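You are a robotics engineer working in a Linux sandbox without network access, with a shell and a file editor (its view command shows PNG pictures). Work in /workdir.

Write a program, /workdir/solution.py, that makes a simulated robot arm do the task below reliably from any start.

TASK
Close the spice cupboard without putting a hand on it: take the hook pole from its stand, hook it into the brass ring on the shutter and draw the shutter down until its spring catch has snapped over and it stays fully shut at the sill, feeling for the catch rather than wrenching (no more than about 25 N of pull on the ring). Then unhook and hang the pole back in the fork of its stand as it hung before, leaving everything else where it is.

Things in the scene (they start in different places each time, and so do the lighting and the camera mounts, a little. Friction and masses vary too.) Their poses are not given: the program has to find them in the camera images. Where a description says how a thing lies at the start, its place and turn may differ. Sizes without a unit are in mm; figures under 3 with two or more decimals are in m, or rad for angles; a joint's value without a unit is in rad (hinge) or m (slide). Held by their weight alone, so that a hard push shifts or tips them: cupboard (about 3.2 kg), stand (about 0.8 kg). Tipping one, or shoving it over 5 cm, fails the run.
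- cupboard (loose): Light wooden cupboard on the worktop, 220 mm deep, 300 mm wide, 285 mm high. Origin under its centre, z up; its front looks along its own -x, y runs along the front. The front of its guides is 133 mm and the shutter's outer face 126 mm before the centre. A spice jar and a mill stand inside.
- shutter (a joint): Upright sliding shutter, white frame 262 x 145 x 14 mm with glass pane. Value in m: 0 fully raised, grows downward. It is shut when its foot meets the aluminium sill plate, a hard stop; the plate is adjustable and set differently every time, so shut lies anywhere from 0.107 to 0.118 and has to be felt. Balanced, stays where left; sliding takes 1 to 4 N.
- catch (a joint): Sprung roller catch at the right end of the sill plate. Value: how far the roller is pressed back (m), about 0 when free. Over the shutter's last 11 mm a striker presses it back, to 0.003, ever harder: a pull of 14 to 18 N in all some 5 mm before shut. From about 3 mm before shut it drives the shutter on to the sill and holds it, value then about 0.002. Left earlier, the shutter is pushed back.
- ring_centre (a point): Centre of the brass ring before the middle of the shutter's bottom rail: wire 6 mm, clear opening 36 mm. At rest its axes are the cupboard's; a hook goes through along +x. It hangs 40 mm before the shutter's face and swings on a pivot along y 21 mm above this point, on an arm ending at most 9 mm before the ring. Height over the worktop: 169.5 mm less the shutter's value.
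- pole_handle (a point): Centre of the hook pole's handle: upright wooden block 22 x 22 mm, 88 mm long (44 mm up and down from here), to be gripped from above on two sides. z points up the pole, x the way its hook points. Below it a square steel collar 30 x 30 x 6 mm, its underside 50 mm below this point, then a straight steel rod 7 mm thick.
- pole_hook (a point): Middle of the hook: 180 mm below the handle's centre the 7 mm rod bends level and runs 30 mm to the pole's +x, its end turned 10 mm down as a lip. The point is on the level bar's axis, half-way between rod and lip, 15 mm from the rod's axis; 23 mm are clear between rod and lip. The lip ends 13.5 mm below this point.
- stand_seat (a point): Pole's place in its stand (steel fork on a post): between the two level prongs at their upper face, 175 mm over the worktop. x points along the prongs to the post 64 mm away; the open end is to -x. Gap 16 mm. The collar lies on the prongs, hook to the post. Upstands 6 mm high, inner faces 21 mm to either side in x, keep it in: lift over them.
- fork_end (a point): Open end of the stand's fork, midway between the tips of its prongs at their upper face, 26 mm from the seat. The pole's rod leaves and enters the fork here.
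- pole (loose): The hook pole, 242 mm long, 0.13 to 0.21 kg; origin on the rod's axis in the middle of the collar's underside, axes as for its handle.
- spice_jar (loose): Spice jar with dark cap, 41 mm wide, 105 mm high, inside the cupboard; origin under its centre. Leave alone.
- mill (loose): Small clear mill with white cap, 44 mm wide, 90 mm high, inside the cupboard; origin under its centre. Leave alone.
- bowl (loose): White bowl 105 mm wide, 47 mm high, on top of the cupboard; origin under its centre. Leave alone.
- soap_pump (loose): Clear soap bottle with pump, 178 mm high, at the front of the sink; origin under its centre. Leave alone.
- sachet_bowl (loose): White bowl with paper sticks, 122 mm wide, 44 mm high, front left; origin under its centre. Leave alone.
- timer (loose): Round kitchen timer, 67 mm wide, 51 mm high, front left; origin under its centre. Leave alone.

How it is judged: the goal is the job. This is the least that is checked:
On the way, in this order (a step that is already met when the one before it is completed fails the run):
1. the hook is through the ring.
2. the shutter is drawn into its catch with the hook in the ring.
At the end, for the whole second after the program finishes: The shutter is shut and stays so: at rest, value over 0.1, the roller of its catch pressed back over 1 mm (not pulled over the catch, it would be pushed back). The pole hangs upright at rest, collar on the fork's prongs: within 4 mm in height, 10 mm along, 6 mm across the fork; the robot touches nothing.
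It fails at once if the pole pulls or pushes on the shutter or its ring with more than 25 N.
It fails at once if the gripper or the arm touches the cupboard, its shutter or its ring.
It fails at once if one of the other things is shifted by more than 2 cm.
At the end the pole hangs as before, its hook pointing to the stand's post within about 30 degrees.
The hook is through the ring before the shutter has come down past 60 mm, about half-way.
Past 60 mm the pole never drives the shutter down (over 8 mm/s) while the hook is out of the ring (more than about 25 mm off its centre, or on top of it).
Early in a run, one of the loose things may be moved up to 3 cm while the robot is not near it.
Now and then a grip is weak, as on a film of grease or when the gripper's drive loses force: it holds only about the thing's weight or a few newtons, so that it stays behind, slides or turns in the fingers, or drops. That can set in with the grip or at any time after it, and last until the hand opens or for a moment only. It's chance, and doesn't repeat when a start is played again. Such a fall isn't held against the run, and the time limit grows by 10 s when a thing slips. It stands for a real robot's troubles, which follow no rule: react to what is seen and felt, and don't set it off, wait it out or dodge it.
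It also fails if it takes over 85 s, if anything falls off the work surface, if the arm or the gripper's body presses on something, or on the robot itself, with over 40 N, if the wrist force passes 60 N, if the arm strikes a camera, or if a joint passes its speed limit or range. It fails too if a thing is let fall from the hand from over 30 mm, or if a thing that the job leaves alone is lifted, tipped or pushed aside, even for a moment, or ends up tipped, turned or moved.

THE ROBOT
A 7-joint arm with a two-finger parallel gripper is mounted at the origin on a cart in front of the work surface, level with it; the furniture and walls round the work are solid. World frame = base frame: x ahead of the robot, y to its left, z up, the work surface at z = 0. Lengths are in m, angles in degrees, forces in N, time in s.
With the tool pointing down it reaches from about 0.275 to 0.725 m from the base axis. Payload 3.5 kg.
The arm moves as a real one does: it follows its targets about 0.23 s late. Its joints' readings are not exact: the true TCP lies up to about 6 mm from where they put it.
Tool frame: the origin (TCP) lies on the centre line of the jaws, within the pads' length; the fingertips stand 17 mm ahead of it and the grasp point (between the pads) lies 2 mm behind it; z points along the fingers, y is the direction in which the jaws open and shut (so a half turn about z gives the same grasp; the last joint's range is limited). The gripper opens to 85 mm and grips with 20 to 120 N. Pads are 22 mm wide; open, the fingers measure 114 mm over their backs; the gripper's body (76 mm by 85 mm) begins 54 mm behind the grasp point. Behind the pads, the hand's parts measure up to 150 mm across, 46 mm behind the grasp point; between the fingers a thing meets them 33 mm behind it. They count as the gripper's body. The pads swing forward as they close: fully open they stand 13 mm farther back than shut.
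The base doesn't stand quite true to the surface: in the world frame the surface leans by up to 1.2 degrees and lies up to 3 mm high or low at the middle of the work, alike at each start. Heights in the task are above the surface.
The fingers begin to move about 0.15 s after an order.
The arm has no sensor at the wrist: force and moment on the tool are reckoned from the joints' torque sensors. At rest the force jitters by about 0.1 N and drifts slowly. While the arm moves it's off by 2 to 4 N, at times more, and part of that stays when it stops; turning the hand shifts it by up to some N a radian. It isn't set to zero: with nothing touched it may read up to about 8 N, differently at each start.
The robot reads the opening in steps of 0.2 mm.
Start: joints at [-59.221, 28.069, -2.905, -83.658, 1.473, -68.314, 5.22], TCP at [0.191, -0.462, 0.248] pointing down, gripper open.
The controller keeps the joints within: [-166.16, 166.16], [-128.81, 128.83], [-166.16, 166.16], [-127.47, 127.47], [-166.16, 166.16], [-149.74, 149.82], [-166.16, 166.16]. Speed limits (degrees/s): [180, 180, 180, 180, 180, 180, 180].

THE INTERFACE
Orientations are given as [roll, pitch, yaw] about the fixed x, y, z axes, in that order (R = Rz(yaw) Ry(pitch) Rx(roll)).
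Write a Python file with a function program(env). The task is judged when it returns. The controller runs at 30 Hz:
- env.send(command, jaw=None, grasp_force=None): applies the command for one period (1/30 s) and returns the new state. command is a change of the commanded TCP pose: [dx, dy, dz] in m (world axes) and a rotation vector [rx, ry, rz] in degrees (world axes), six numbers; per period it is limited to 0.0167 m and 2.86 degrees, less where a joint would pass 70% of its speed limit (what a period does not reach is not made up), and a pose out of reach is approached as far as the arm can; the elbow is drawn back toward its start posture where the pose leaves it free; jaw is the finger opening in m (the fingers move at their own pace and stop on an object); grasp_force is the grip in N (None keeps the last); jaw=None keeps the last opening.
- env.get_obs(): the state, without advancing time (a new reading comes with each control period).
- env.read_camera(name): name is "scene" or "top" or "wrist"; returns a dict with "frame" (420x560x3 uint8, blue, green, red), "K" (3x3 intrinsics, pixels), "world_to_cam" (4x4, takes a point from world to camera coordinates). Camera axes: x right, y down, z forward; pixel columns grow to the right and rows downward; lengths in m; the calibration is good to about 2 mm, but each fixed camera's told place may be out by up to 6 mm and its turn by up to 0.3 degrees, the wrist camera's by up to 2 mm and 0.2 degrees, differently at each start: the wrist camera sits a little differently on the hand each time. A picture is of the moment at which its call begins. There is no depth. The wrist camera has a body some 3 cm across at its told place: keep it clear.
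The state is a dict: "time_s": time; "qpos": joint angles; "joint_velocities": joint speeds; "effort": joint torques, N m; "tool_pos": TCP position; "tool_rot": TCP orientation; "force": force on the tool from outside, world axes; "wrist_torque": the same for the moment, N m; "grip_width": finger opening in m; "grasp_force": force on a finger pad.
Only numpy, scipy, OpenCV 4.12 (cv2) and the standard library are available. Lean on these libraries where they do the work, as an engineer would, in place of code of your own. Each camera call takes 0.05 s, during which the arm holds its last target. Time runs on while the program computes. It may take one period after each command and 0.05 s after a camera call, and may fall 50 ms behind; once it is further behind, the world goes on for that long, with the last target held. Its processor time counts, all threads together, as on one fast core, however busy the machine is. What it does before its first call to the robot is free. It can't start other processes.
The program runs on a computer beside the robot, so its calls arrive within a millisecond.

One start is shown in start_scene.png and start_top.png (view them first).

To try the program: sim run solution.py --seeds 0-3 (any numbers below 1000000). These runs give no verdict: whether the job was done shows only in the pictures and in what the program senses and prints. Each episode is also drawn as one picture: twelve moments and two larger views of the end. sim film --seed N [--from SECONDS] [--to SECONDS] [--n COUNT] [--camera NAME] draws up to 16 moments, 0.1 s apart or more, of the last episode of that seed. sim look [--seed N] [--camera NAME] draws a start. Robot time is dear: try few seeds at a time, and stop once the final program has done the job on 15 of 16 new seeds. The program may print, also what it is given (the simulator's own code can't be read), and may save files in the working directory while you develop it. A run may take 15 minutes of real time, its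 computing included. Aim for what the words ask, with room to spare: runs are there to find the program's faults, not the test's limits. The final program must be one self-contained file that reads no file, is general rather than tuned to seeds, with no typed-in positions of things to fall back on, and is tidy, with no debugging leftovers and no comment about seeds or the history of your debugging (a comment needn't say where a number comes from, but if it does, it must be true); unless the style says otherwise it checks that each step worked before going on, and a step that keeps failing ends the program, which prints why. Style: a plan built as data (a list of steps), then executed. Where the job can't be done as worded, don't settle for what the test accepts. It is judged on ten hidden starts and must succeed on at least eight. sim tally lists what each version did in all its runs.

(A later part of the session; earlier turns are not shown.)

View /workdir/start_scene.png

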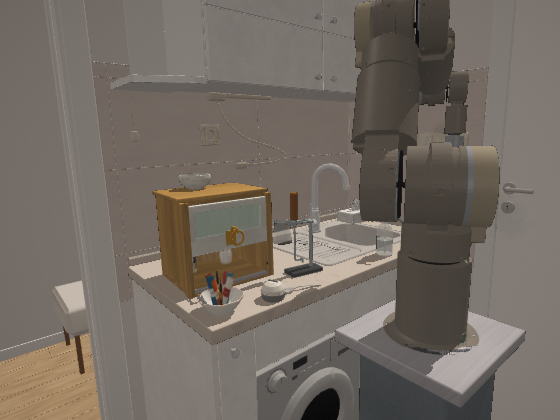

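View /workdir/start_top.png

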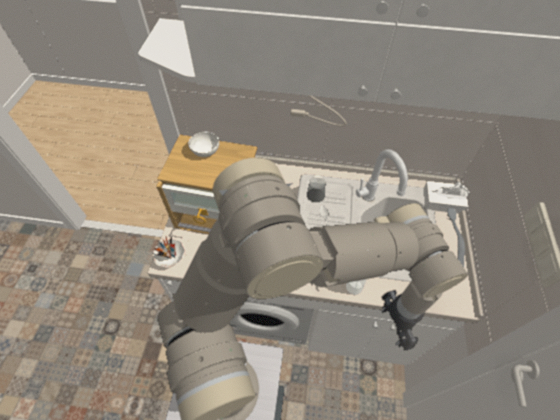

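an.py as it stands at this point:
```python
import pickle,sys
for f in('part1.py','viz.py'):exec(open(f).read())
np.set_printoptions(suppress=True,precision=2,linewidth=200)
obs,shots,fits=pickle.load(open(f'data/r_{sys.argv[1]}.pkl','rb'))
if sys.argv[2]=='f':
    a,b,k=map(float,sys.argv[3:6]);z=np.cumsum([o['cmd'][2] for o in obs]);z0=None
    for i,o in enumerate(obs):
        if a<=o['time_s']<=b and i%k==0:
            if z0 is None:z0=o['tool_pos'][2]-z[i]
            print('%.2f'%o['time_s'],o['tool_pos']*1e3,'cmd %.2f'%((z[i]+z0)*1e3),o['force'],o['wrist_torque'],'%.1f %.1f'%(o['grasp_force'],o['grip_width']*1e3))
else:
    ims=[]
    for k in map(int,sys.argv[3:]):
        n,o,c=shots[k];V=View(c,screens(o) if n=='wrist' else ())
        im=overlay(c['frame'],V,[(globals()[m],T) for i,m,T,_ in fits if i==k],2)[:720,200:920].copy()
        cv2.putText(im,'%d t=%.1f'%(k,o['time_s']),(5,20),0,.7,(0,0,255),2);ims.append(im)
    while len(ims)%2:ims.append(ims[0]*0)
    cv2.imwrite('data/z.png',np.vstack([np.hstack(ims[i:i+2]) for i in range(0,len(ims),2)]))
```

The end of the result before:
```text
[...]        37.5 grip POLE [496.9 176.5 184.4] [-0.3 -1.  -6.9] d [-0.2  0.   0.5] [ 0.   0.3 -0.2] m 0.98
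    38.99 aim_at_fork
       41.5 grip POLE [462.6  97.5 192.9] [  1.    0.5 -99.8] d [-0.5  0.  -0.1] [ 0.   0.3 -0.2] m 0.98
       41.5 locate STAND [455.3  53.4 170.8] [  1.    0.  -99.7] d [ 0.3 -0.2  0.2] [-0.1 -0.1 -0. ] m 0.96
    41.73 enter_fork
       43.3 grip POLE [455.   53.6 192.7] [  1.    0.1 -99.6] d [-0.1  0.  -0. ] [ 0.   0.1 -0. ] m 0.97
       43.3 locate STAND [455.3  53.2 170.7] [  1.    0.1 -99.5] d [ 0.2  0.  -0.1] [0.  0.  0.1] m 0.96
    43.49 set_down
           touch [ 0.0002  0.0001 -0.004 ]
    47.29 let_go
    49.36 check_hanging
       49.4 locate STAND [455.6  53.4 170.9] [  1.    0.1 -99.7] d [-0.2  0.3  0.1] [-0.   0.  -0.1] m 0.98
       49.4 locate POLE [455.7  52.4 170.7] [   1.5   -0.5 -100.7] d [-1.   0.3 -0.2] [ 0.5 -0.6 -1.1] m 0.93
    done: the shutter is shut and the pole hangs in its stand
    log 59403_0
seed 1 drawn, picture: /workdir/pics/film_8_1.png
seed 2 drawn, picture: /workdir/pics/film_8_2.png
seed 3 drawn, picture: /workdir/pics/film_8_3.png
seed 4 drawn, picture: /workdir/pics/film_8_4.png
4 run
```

```bash
cd /workdir; python3 an.py 2164_0 i 1 2 4 7
```

View /workdir/data/z.png

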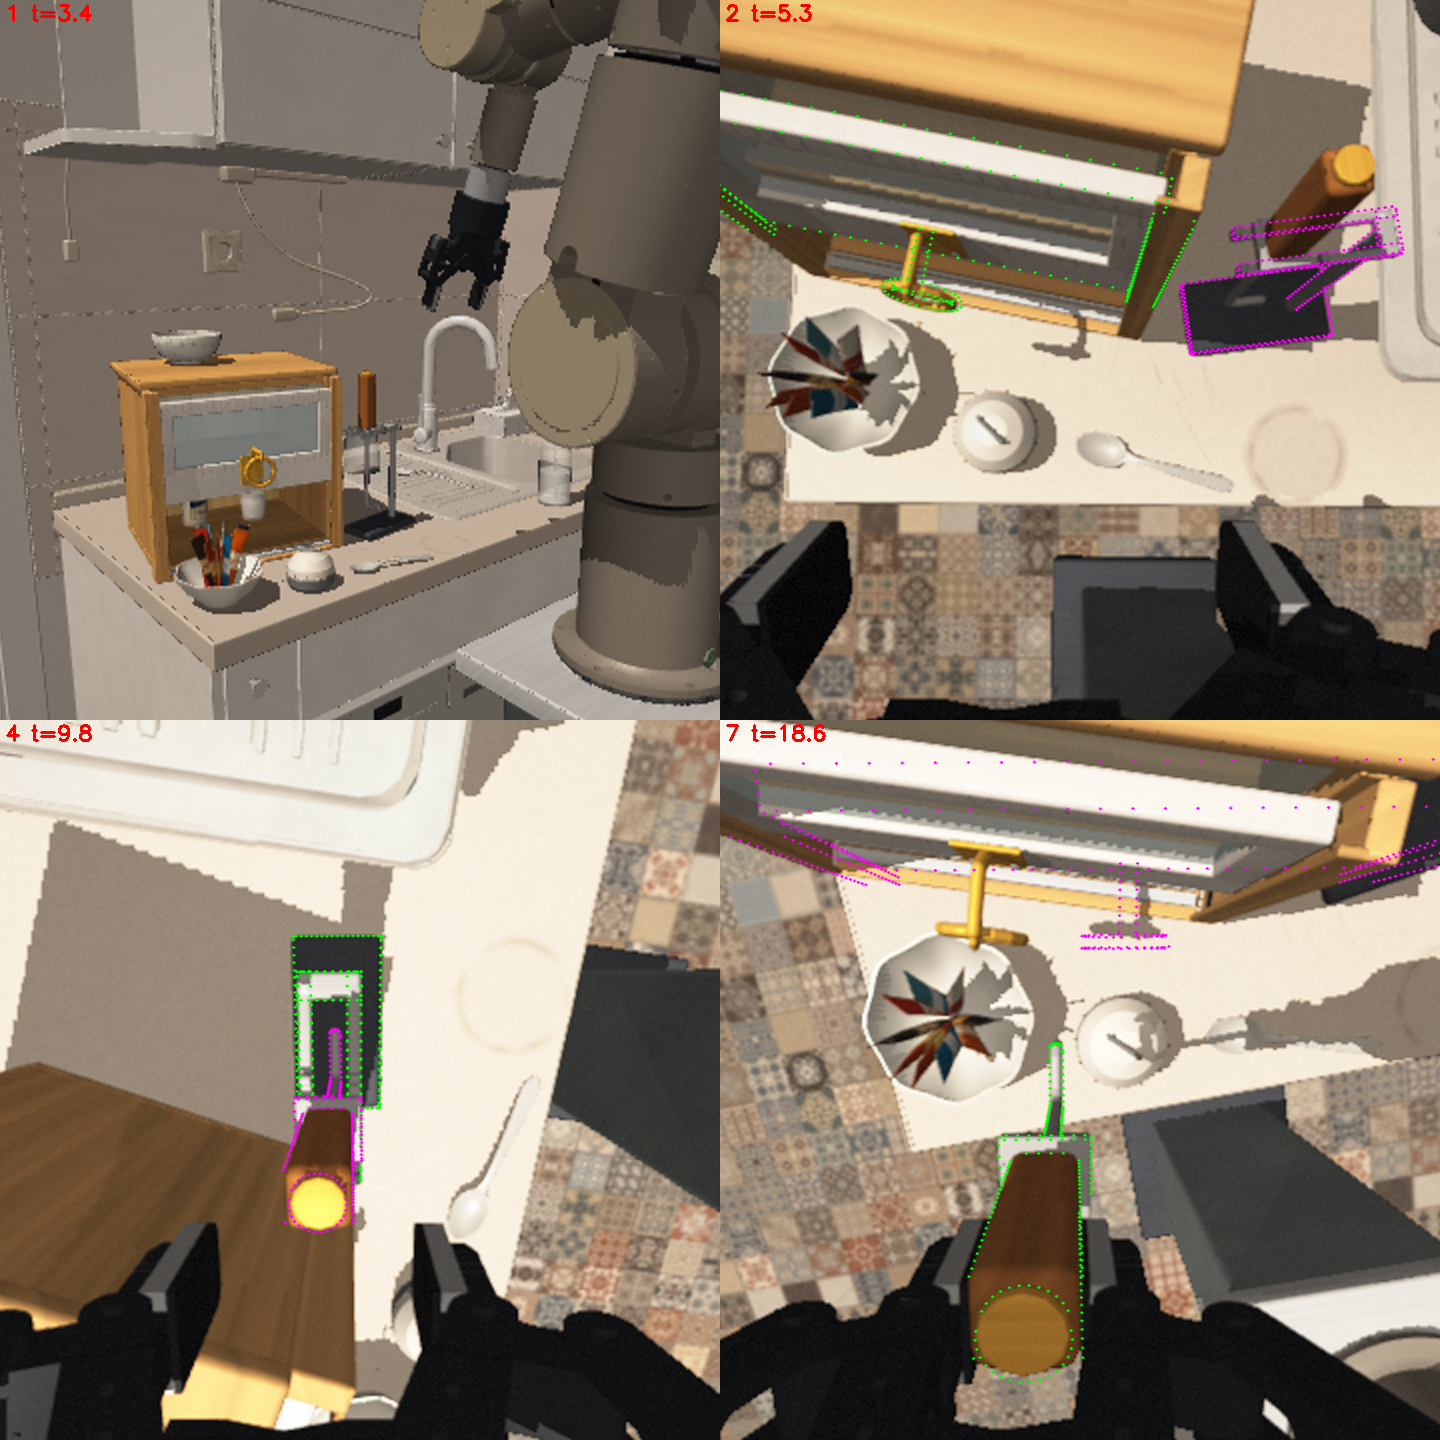

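```bash
cd /workdir; python3 an.py 2164_0 f 14.3 18.4 4; sim film --seed 2 --from 14 --to 17.5 --n 8 --camera wrist; sim tally
```

```text
14.42 [501.95  11.65 268.09] cmd 268.09 [ 1.19 -1.85 -9.01] [ 0.1  -0.5   0.14] 25.7 21.7
14.55 [501.93  11.73 268.21] cmd 268.23 [ 1.02 -2.34 -9.  ] [ 0.03 -0.53  0.14] 22.9 21.7
14.68 [501.93  16.72 268.98] cmd 268.36 [ 0.85 -2.94 -8.16] [ 0.12 -0.47  0.21] 22.9 21.7
14.82 [500.56  24.54 268.97] cmd 268.50 [-0.79 -3.21 -7.74] [ 0.15 -0.49  0.24] 22.9 21.7
14.95 [499.31  32.62 268.68] cmd 268.64 [ 0.16 -2.58 -7.46] [ 0.13 -0.44  0.2 ] 22.9 21.7
15.08 [498.25  40.55 268.72] cmd 268.77 [-1.34 -1.3  -7.15] [ 0.07 -0.48  0.1 ] 22.9 21.7
15.22 [497.28  48.07 268.84] cmd 268.81 [-1.5  -2.06 -6.98] [ 0.11 -0.47  0.16] 22.9 21.7
15.35 [496.44  52.36 268.93] cmd 268.81 [-1.02 -5.44 -7.28] [-0.57 -0.28  0.1 ] 23.5 21.7
15.48 [496.09  52.69 268.88] cmd 268.81 [-1.36 -8.81 -6.08] [-1.22 -0.06  0.04] 23.1 21.7
15.62 [495.99  53.4  268.84] cmd 268.81 [-1.8  -8.2  -6.32] [-1.18 -0.07  0.05] 22.8 21.7
15.75 [495.94  53.63 268.84] cmd 268.86 [-2.18 -8.63 -6.56] [-1.21 -0.07  0.05] 22.9 21.7
15.88 [495.89  53.89 268.85] cmd 271.65 [-1.56 -8.37 -6.38] [-1.26 -0.13  0.01] 22.8 21.7
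16.02 [491.51  57.38 269.67] cmd 277.18 [ -0.82 -10.36  -5.83] [-1.32 -0.15  0.08] 22.9 21.7
16.15 [479.93  68.61 273.99] cmd 282.76 [ -1.32 -12.39  -7.76] [-1.63 -0.07  0.04] 24.4 21.7
16.28 [466.34  85.36 279.53] cmd 288.34 [ -2.24 -12.93  -7.55] [-1.84  0.19  0.15] 25.7 21.7
16.42 [453.67 102.88 285.33] cmd 293.92 [ 2.04 -1.09 -7.81] [ 0.29 -0.53  0.16] 18.2 21.7
16.55 [440.56 118.6  290.92] cmd 299.51 [ 1.07 -2.06 -6.28] [ 0.21 -0.24  0.19] 18.1 21.7
16.68 [428.95 133.04 296.31] cmd 305.09 [ 0.79 -2.63 -7.68] [ 0.32 -0.36  0.22] 22.5 21.7
16.82 [418.9  146.96 301.82] cmd 310.67 [-0.35 -2.63 -7.42] [ 0.34 -0.39  0.17] 22.4 21.7
16.95 [410.28 160.17 307.44] cmd 316.25 [ 0.52 -2.67 -6.99] [ 0.35 -0.29  0.19] 22.4 21.7
17.08 [402.15 172.15 312.26] cmd 321.83 [ 0.4  -1.14 -7.29] [ 0.35 -0.3   0.1 ] 22.4 21.7
17.22 [396.   183.71 317.48] cmd 327.41 [-0.06 -0.93 -7.61] [ 0.39 -0.32  0.05] 22.4 21.7
17.35 [391.76 194.87 323.15] cmd 332.99 [-0.53 -0.62 -6.66] [ 0.35 -0.26  0.01] 22.4 21.7
17.48 [388.82 205.27 328.69] cmd 338.57 [ 0.72 -1.8  -9.12] [ 0.56 -0.31  0.14] 22.4 21.7
17.62 [387.3  214.99 334.98] cmd 344.15 [ 1.06 -1.57 -7.68] [ 0.5  -0.19  0.14] 22.4 21.7
17.75 [387.26 224.03 341.29] cmd 349.68 [ 0.14  0.   -8.24] [ 0.48 -0.2   0.03] 22.4 21.7
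17.88 [388.52 232.32 346.7 ] cmd 352.47 [-0.61 -0.22 -7.74] [ 0.49 -0.18 -0.03] 22.4 21.7
18.02 [390.38 238.51 350.82] cmd 352.53 [ 0.6  -0.88 -7.04] [ 0.52 -0.12  0.06] 22.4 21.7
18.15 [391.19 241.66 352.17] cmd 352.53 [ 0.05  0.28 -6.63] [ 0.45 -0.08  0.01] 22.4 21.7
18.28 [392.15 241.58 352.49] cmd 352.53 [ 0.31  0.83 -5.67] [ 0.28 -0.08 -0.  ] 22.4 21.7
picture: /workdir/pics/part_0_2.png
version 1, probe0.py: 1 runs, on seeds 0; peak wrist force 0 N, highest fall 0 mm, largest shift of a thing to be left alone 0 mm
version 2, probe1.py: 2 runs, on seeds 0-1; peak wrist force 1 N, highest fall 0 mm, largest shift of a thing to be left alone 0 mm
version 3, dev.py: 1 runs, on seeds 0; peak wrist force 18 N, highest fall 0 mm, largest shift of a thing to be left alone 0 mm
version 4, dev.py: 4 runs, on seeds 1-4; peak wrist force 11 N, highest fall 0 mm, largest shift of a thing to be left alone 16 mm
The program as it stands hasn't run.
```

View /workdir/pics/part_0_2.png

```bash
cd /workdir; python3 an.py 2164_0 f 11.6 14.6 2
```

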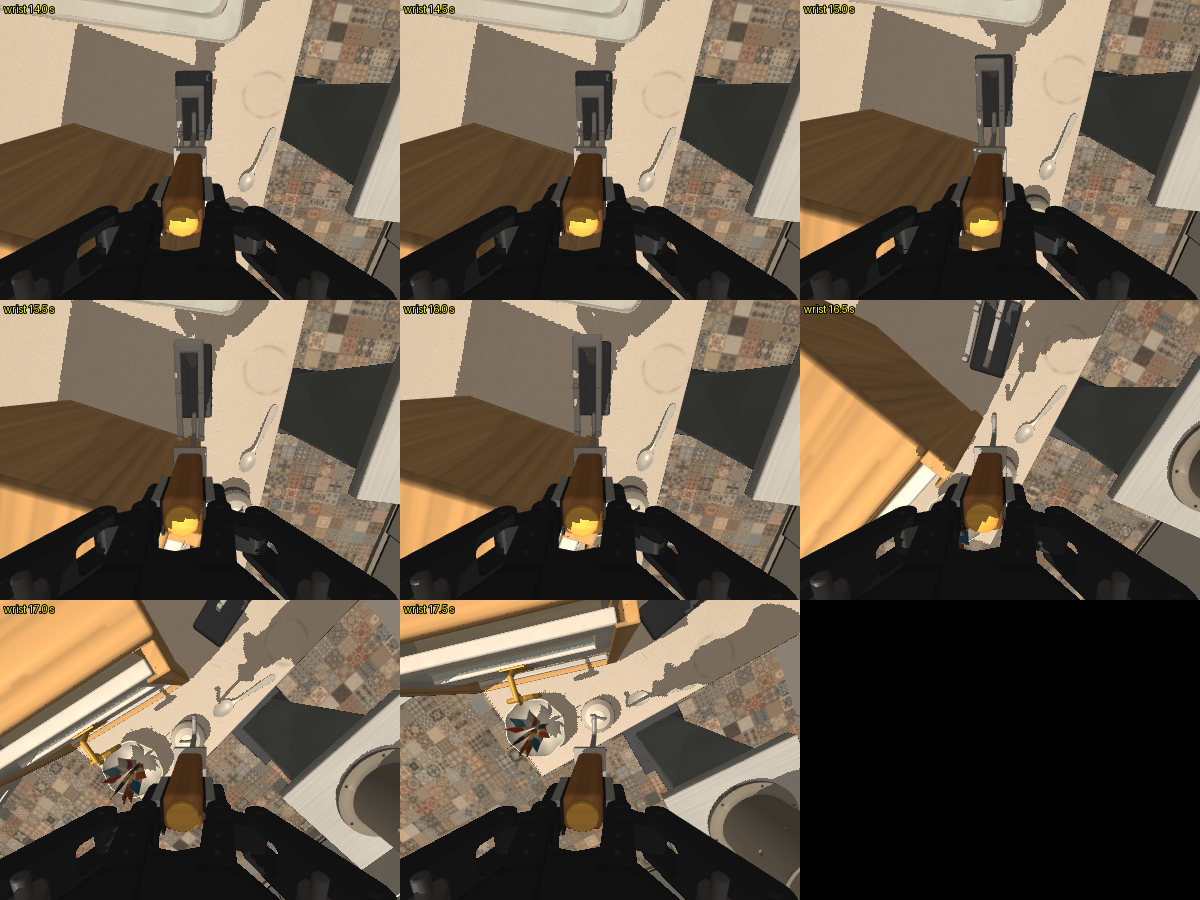

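```text
11.62 [502.65  13.62 247.39] cmd 247.39 [-0.3  -1.13 -5.36] [ 0.09 -0.4   0.09] 0.0 48.0
11.69 [502.46  13.56 244.74] cmd 247.39 [-0.19 -2.66 -5.23] [ 0.14 -0.35  0.21] 0.0 48.0
11.76 [502.57  13.54 243.46] cmd 247.39 [ 0.42 -2.35 -4.56] [ 0.14 -0.31  0.19] 0.0 48.0
11.82 [502.82  13.53 242.95] cmd 247.39 [ 0.49 -2.5  -4.14] [ 0.13 -0.28  0.17] 0.0 48.0
11.89 [502.96  13.54 242.7 ] cmd 247.39 [ 0.46 -2.31 -4.19] [ 0.13 -0.28  0.17] 0.0 48.0
11.96 [502.97  13.54 242.5 ] cmd 247.39 [ 0.52 -2.36 -3.98] [ 0.13 -0.26  0.18] 0.0 48.0
12.03 [502.94  13.54 242.33] cmd 247.39 [ 0.71 -2.47 -3.99] [ 0.14 -0.26  0.19] 0.0 48.0
12.09 [502.91  13.53 242.2 ] cmd 247.39 [ 0.73 -2.54 -4.09] [ 0.13 -0.28  0.2 ] 0.0 48.0
12.16 [502.84  13.52 242.08] cmd 247.39 [ 0.63 -2.32 -4.24] [ 0.13 -0.28  0.18] 0.0 48.0
12.22 [502.76  13.51 241.98] cmd 247.39 [ 0.8  -2.41 -4.36] [ 0.12 -0.29  0.18] 0.0 48.0
12.29 [502.68  13.49 241.9 ] cmd 247.39 [ 0.89 -2.45 -4.6 ] [ 0.12 -0.28  0.19] 0.0 46.6
12.36 [502.59  13.48 241.82] cmd 247.39 [ 1.04 -2.39 -4.32] [ 0.13 -0.27  0.18] 0.0 37.2
12.43 [502.51  13.46 241.75] cmd 247.39 [ 0.98 -2.49 -4.44] [ 0.13 -0.27  0.2 ] 0.0 27.2
12.49 [502.87  13.47 242.03] cmd 247.39 [ 3.31 -2.49 -5.79] [ 0.21 -0.64  0.23] 68.3 21.2
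12.56 [502.64  13.46 241.88] cmd 247.39 [ 1.85 -1.87 -1.54] [ 0.23 -0.45  0.2 ] 68.7 21.2
12.62 [502.57  13.46 241.88] cmd 247.39 [ 1.27 -2.44 -2.69] [ 0.18 -0.52  0.23] 69.0 21.2
12.88 [502.74  13.44 241.97] cmd 247.39 [ 1.66 -1.75  0.31] [ 0.26 -0.7   0.2 ] 117.3 20.6
12.95 [502.75  13.42 241.97] cmd 247.72 [ 0.94 -2.15 -0.21] [ 0.26 -0.5   0.21] 117.5 20.6
13.02 [502.75  13.43 241.98] cmd 250.02 [ 0.86 -2.1  -0.05] [ 0.27 -0.5   0.21] 117.5 20.6
13.08 [502.75  13.46 241.99] cmd 252.64 [ 0.86 -2.94 -2.36] [ 0.09 -0.44  0.2 ] 117.5 20.6
13.15 [502.31  13.72 242.07] cmd 255.26 [ 0.48 -3.1  -6.94] [ 0.15 -0.37  0.22] 117.2 20.6
13.22 [501.74  14.21 242.96] cmd 257.88 [-0.08 -2.47 -7.41] [ 0.21 -0.41  0.23] 117.2 20.6
13.28 [501.79  13.65 244.93] cmd 260.51 [-0.21 -1.89 -7.45] [ 0.11 -0.42  0.14] 117.2 20.6
13.35 [502.07  13.   247.93] cmd 263.13 [ 0.09 -2.58 -7.84] [ 0.15 -0.46  0.21] 117.2 20.6
13.42 [502.2   12.41 251.08] cmd 265.75 [-0.63 -3.26 -7.65] [ 0.18 -0.5   0.25] 117.2 20.6
13.48 [502.21  11.91 254.05] cmd 268.37 [-1.36 -2.51 -7.46] [ 0.11 -0.52  0.16] 117.2 20.6
13.55 [502.19  11.96 256.75] cmd 271.00 [-1.44 -2.04 -7.5 ] [ 0.12 -0.5   0.14] 117.2 20.6
13.62 [502.15  11.98 259.38] cmd 273.29 [-0.02 -1.48 -8.36] [ 0.1  -0.53  0.11] 117.2 20.6
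13.68 [502.1   11.82 262.02] cmd 273.62 [ 0.97 -1.18 -8.28] [ 0.09 -0.48  0.11] 117.2 20.6
13.75 [502.15  11.61 264.51] cmd 273.62 [ 0.36 -1.61 -8.67] [ 0.09 -0.54  0.12] 117.2 20.6
13.82 [502.26  11.47 266.28] cmd 273.62 [ 0.97 -2.03 -8.43] [ 0.1  -0.53  0.15] 117.2 20.6
13.88 [502.17  11.47 267.13] cmd 273.62 [ 1.07 -2.07 -8.58] [ 0.11 -0.5   0.17] 117.2 20.6
13.95 [501.98  11.51 267.46] cmd 273.62 [ 1.06 -2.1  -8.85] [ 0.11 -0.51  0.17] 117.2 20.6
14.02 [501.88  11.54 267.63] cmd 273.62 [ 0.82 -2.22 -9.21] [ 0.12 -0.54  0.17] 117.2 20.6
14.08 [501.87  11.56 267.77] cmd 273.62 [ 0.9  -1.98 -9.1 ] [ 0.11 -0.53  0.15] 117.2 20.6
14.35 [501.94  11.64 268.06] cmd 273.62 [ 1.1  -1.79 -8.68] [ 0.11 -0.57  0.15] 86.8 20.9
14.42 [501.95  11.65 268.09] cmd 273.65 [ 1.19 -1.85 -9.01] [ 0.1  -0.5   0.14] 25.7 21.7
14.48 [501.95  11.65 268.11] cmd 273.72 [ 1.1  -1.89 -9.03] [ 0.11 -0.52  0.13] 23.1 21.7
14.55 [501.93  11.73 268.21] cmd 273.79 [ 1.02 -2.34 -9.  ] [ 0.03 -0.53  0.14] 22.9 21.7
```

```bash
cd /workdir; cat > t2.py <<'E'
import pickle,time,glob
for f in('part1.py','part2.py','viz.py'):exec(open(f).read())
np.set_printoptions(suppress=True)
D=[];H=[];ims=[]
for f in sorted(glob.glob('data/r_*_0.pkl')):
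    obs,shots,fits=pickle.load(open(f,'rb'))
    P=[(i,T) for i,m,T,_ in fits if m=='POLE']
    dz=P[0][1][2,3]-P[1][1][2,3]
    V=lambda k:View(shots[k][2],screens(shots[k][1]))
    H.append((V(3),V(4),P[0][1]))
    for i,T in P[1:8:2]:
        D.append((V(i),T@pose(x=dz*.35,z=dz)))
    ims.append(overlay(shots[P[1][0]][2]['frame'],V(P[1][0]),[],7)[1900:2450,1540:1990])
cv2.imwrite('data/z.png',cv2.convertScaleAbs(np.hstack(ims[:4]),alpha=1.5))
def sc(m,T,vs):
    J,st=all_profiles(m,T,vs,());return (st*np.exp(-.5*(PROFILE/.8)**2)).max(1).mean()
def mk(p):return Model('p',boxes=[(-15, 15, -15, 15, 0, 6)], posts=[(-p['hx'], p['hx'], -p['hy'], p['hy'], 8, 92)],
             tubes=[((11, -8, p['f']), (11, 8, p['f']), 0), ((0, 0, 0), (0, 0, -130), 3.5),
                    ((0, 0, -130), (30, 0, -130), 3.5), ((30, 0, -130), (30, 0, -140), 3.5)],
             arcs=[((0, 0, p['z1']), 2, -p['r1'], 0, 108), ((0, 0, p['z0']), 2, p['r0'], 0, 72), ((30, 0, -130), 2, 3.5, 0, 60)])
def ev(m):return np.mean([sc(m,refine(m,T,[v],T,[3,2,.05,.5,2,1])[0],[v]) for v,T in D])
p=dict(hx=9,hy=11,f=8,z1=97,r1=8.75,z0=94,r0=9);best=ev(mk(p));print(best)
for step in(1,.5,.25):
    for k in p:
        for sg in(1,-1):
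            while True:
                q=dict(p);q[k]+=sg*step*(.5 if k[0]=='r' else 1);e=ev(mk(q))
                if e>best+1e-3:best,p=e,q
                else:break
    print(round(best,3),p)
m=mk(p)
for d in(-4,0,4):print(np.round([(np.linalg.inv(T)@refine(m,T@pose(x=d*.00035,z=d*.001),[v],T@pose(z=d*.001),[3,2,4,.5,2,1])[0])[2,3]*1e3 for v,T in D],1))
for a,b,T in H:print(show(np.linalg.inv(T)@refine(m,T,[a,b],T,[5,5,9,1,1,5])[0]))
E
python3 t2.py
```

View /workdir/data/z.png

```text
0.6775927405387036
0.754 {'hx': 7, 'hy': 11, 'f': 9, 'z1': 97, 'r1': 8.75, 'z0': 95, 'r0': 9}
0.754 {'hx': 7, 'hy': 11, 'f': 9, 'z1': 97, 'r1': 8.75, 'z0': 95, 'r0': 9}
0.754 {'hx': 7, 'hy': 11, 'f': 9, 'z1': 97, 'r1': 8.75, 'z0': 95, 'r0': 9}
[ 0.4  0.4  0.6  0.6 -0.3 -2.5 -2.2 -0.6 -0.8 -0.6 -0.4 -0.1 -0.5 -0.5
 -0.2]
[ 0.5  0.6  0.9  0.7 -0.  -2.1 -2.1 -0.2 -0.4 -0.3 -0.1  0.2 -0.1 -0.1
  0.1]
[ 0.9  0.8  1.1  1.1  0.3  1.6 -1.9  0.   3.7  1.9  2.2  0.5  0.2  2.7
  0.6]
[-0.3  0.1 -1. ] [-0.  -0.1 -0.8]
[-0.4  0.  -0.9] [ 0.  -0.2 -0.7]
[-0.4  0.  -0.8] [-0.  -0.1 -0.1]
[-0.2 -0.1  1.1] [-0.1 -0.3  0.5]
```

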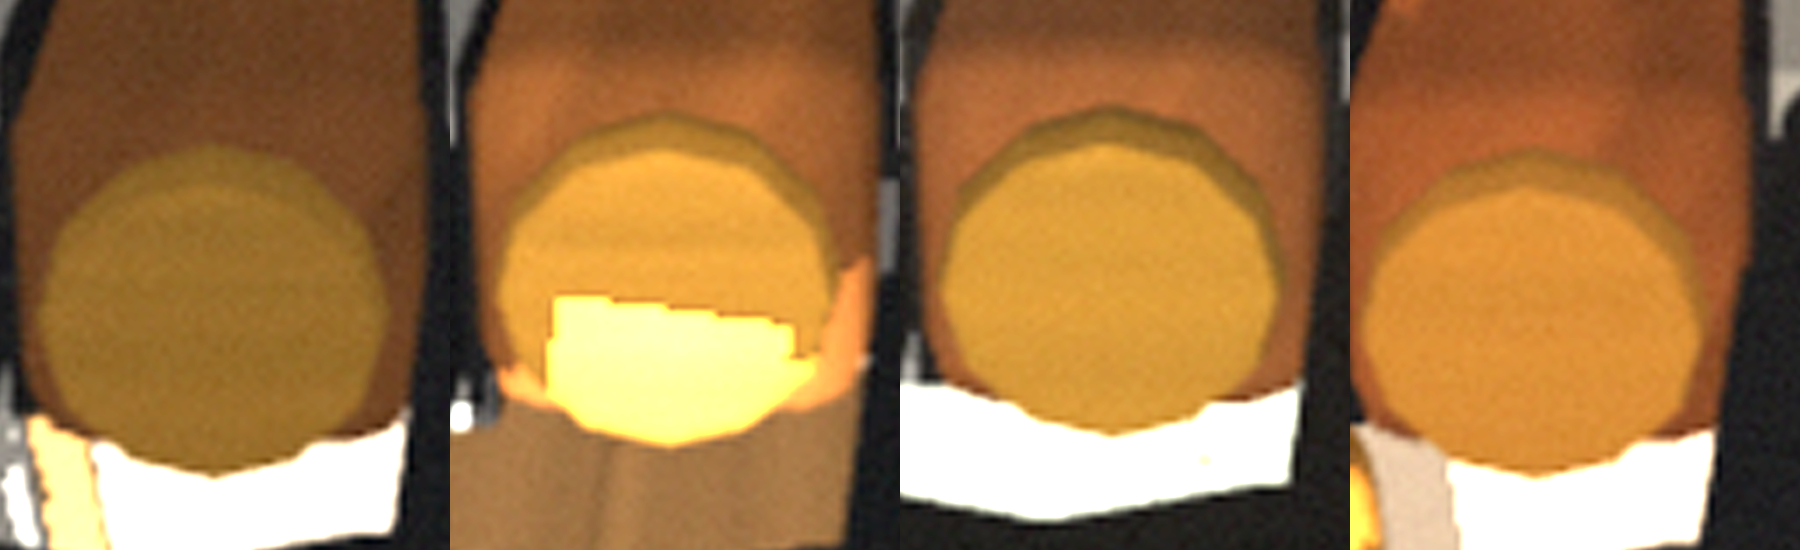

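```bash
cd /workdir; cat > plot.py <<'E'
import pickle,sys,cv2,numpy as np
rows=[]
for a in sys.argv[1:]:
    t,t0,t1=a.split(':');t0=float(t0);t1=float(t1)
    obs=[o for o in pickle.load(open(f'data/r_{t}.pkl','rb'))[0] if t0<=o['time_s']<=t1]
    im=np.full((300,1500,3),255,np.uint8);T=np.array([o['time_s'] for o in obs]);X=(T-t0)/(t1-t0)*1500
    F=np.array([o['force'] for o in obs]);F-=F[:8].mean(0)
    for n in range(-5,25,5):cv2.line(im,(0,240-n*10),(1500,240-n*10),(200,200,200));cv2.putText(im,str(n),(0,240-n*10),0,.4,0)
    for s in range(int(t0)+1,int(t1)+1):x=int((s-t0)/(t1-t0)*1500);cv2.line(im,(x,0),(x,300),(230,230,230));cv2.putText(im,str(s),(x,295),0,.4,0)
    Z=np.array([o['tool_pos'][2] for o in obs]);G=np.array([o['grasp_force'] for o in obs])
    for y,c in((F[:,0],(200,200,255)),(F[:,1],(170,230,170)),(G/10,(0,180,255)),((Z-Z.min())*200,(0,0,0)),(F[:,2],(255,0,0))):cv2.polylines(im,[np.int32(np.c_[X,240-10*y])],False,c,1,cv2.LINE_AA)
    cv2.putText(im,t,(40,15),0,.5,0);rows.append(im)
cv2.imwrite('data/z.png',np.vstack(rows))
E
python3 plot.py 858_0:22.75:35 20379_0:22.55:35 59403_0:23.05:36 27011:23.3:36
```

View /workdir/data/z.png

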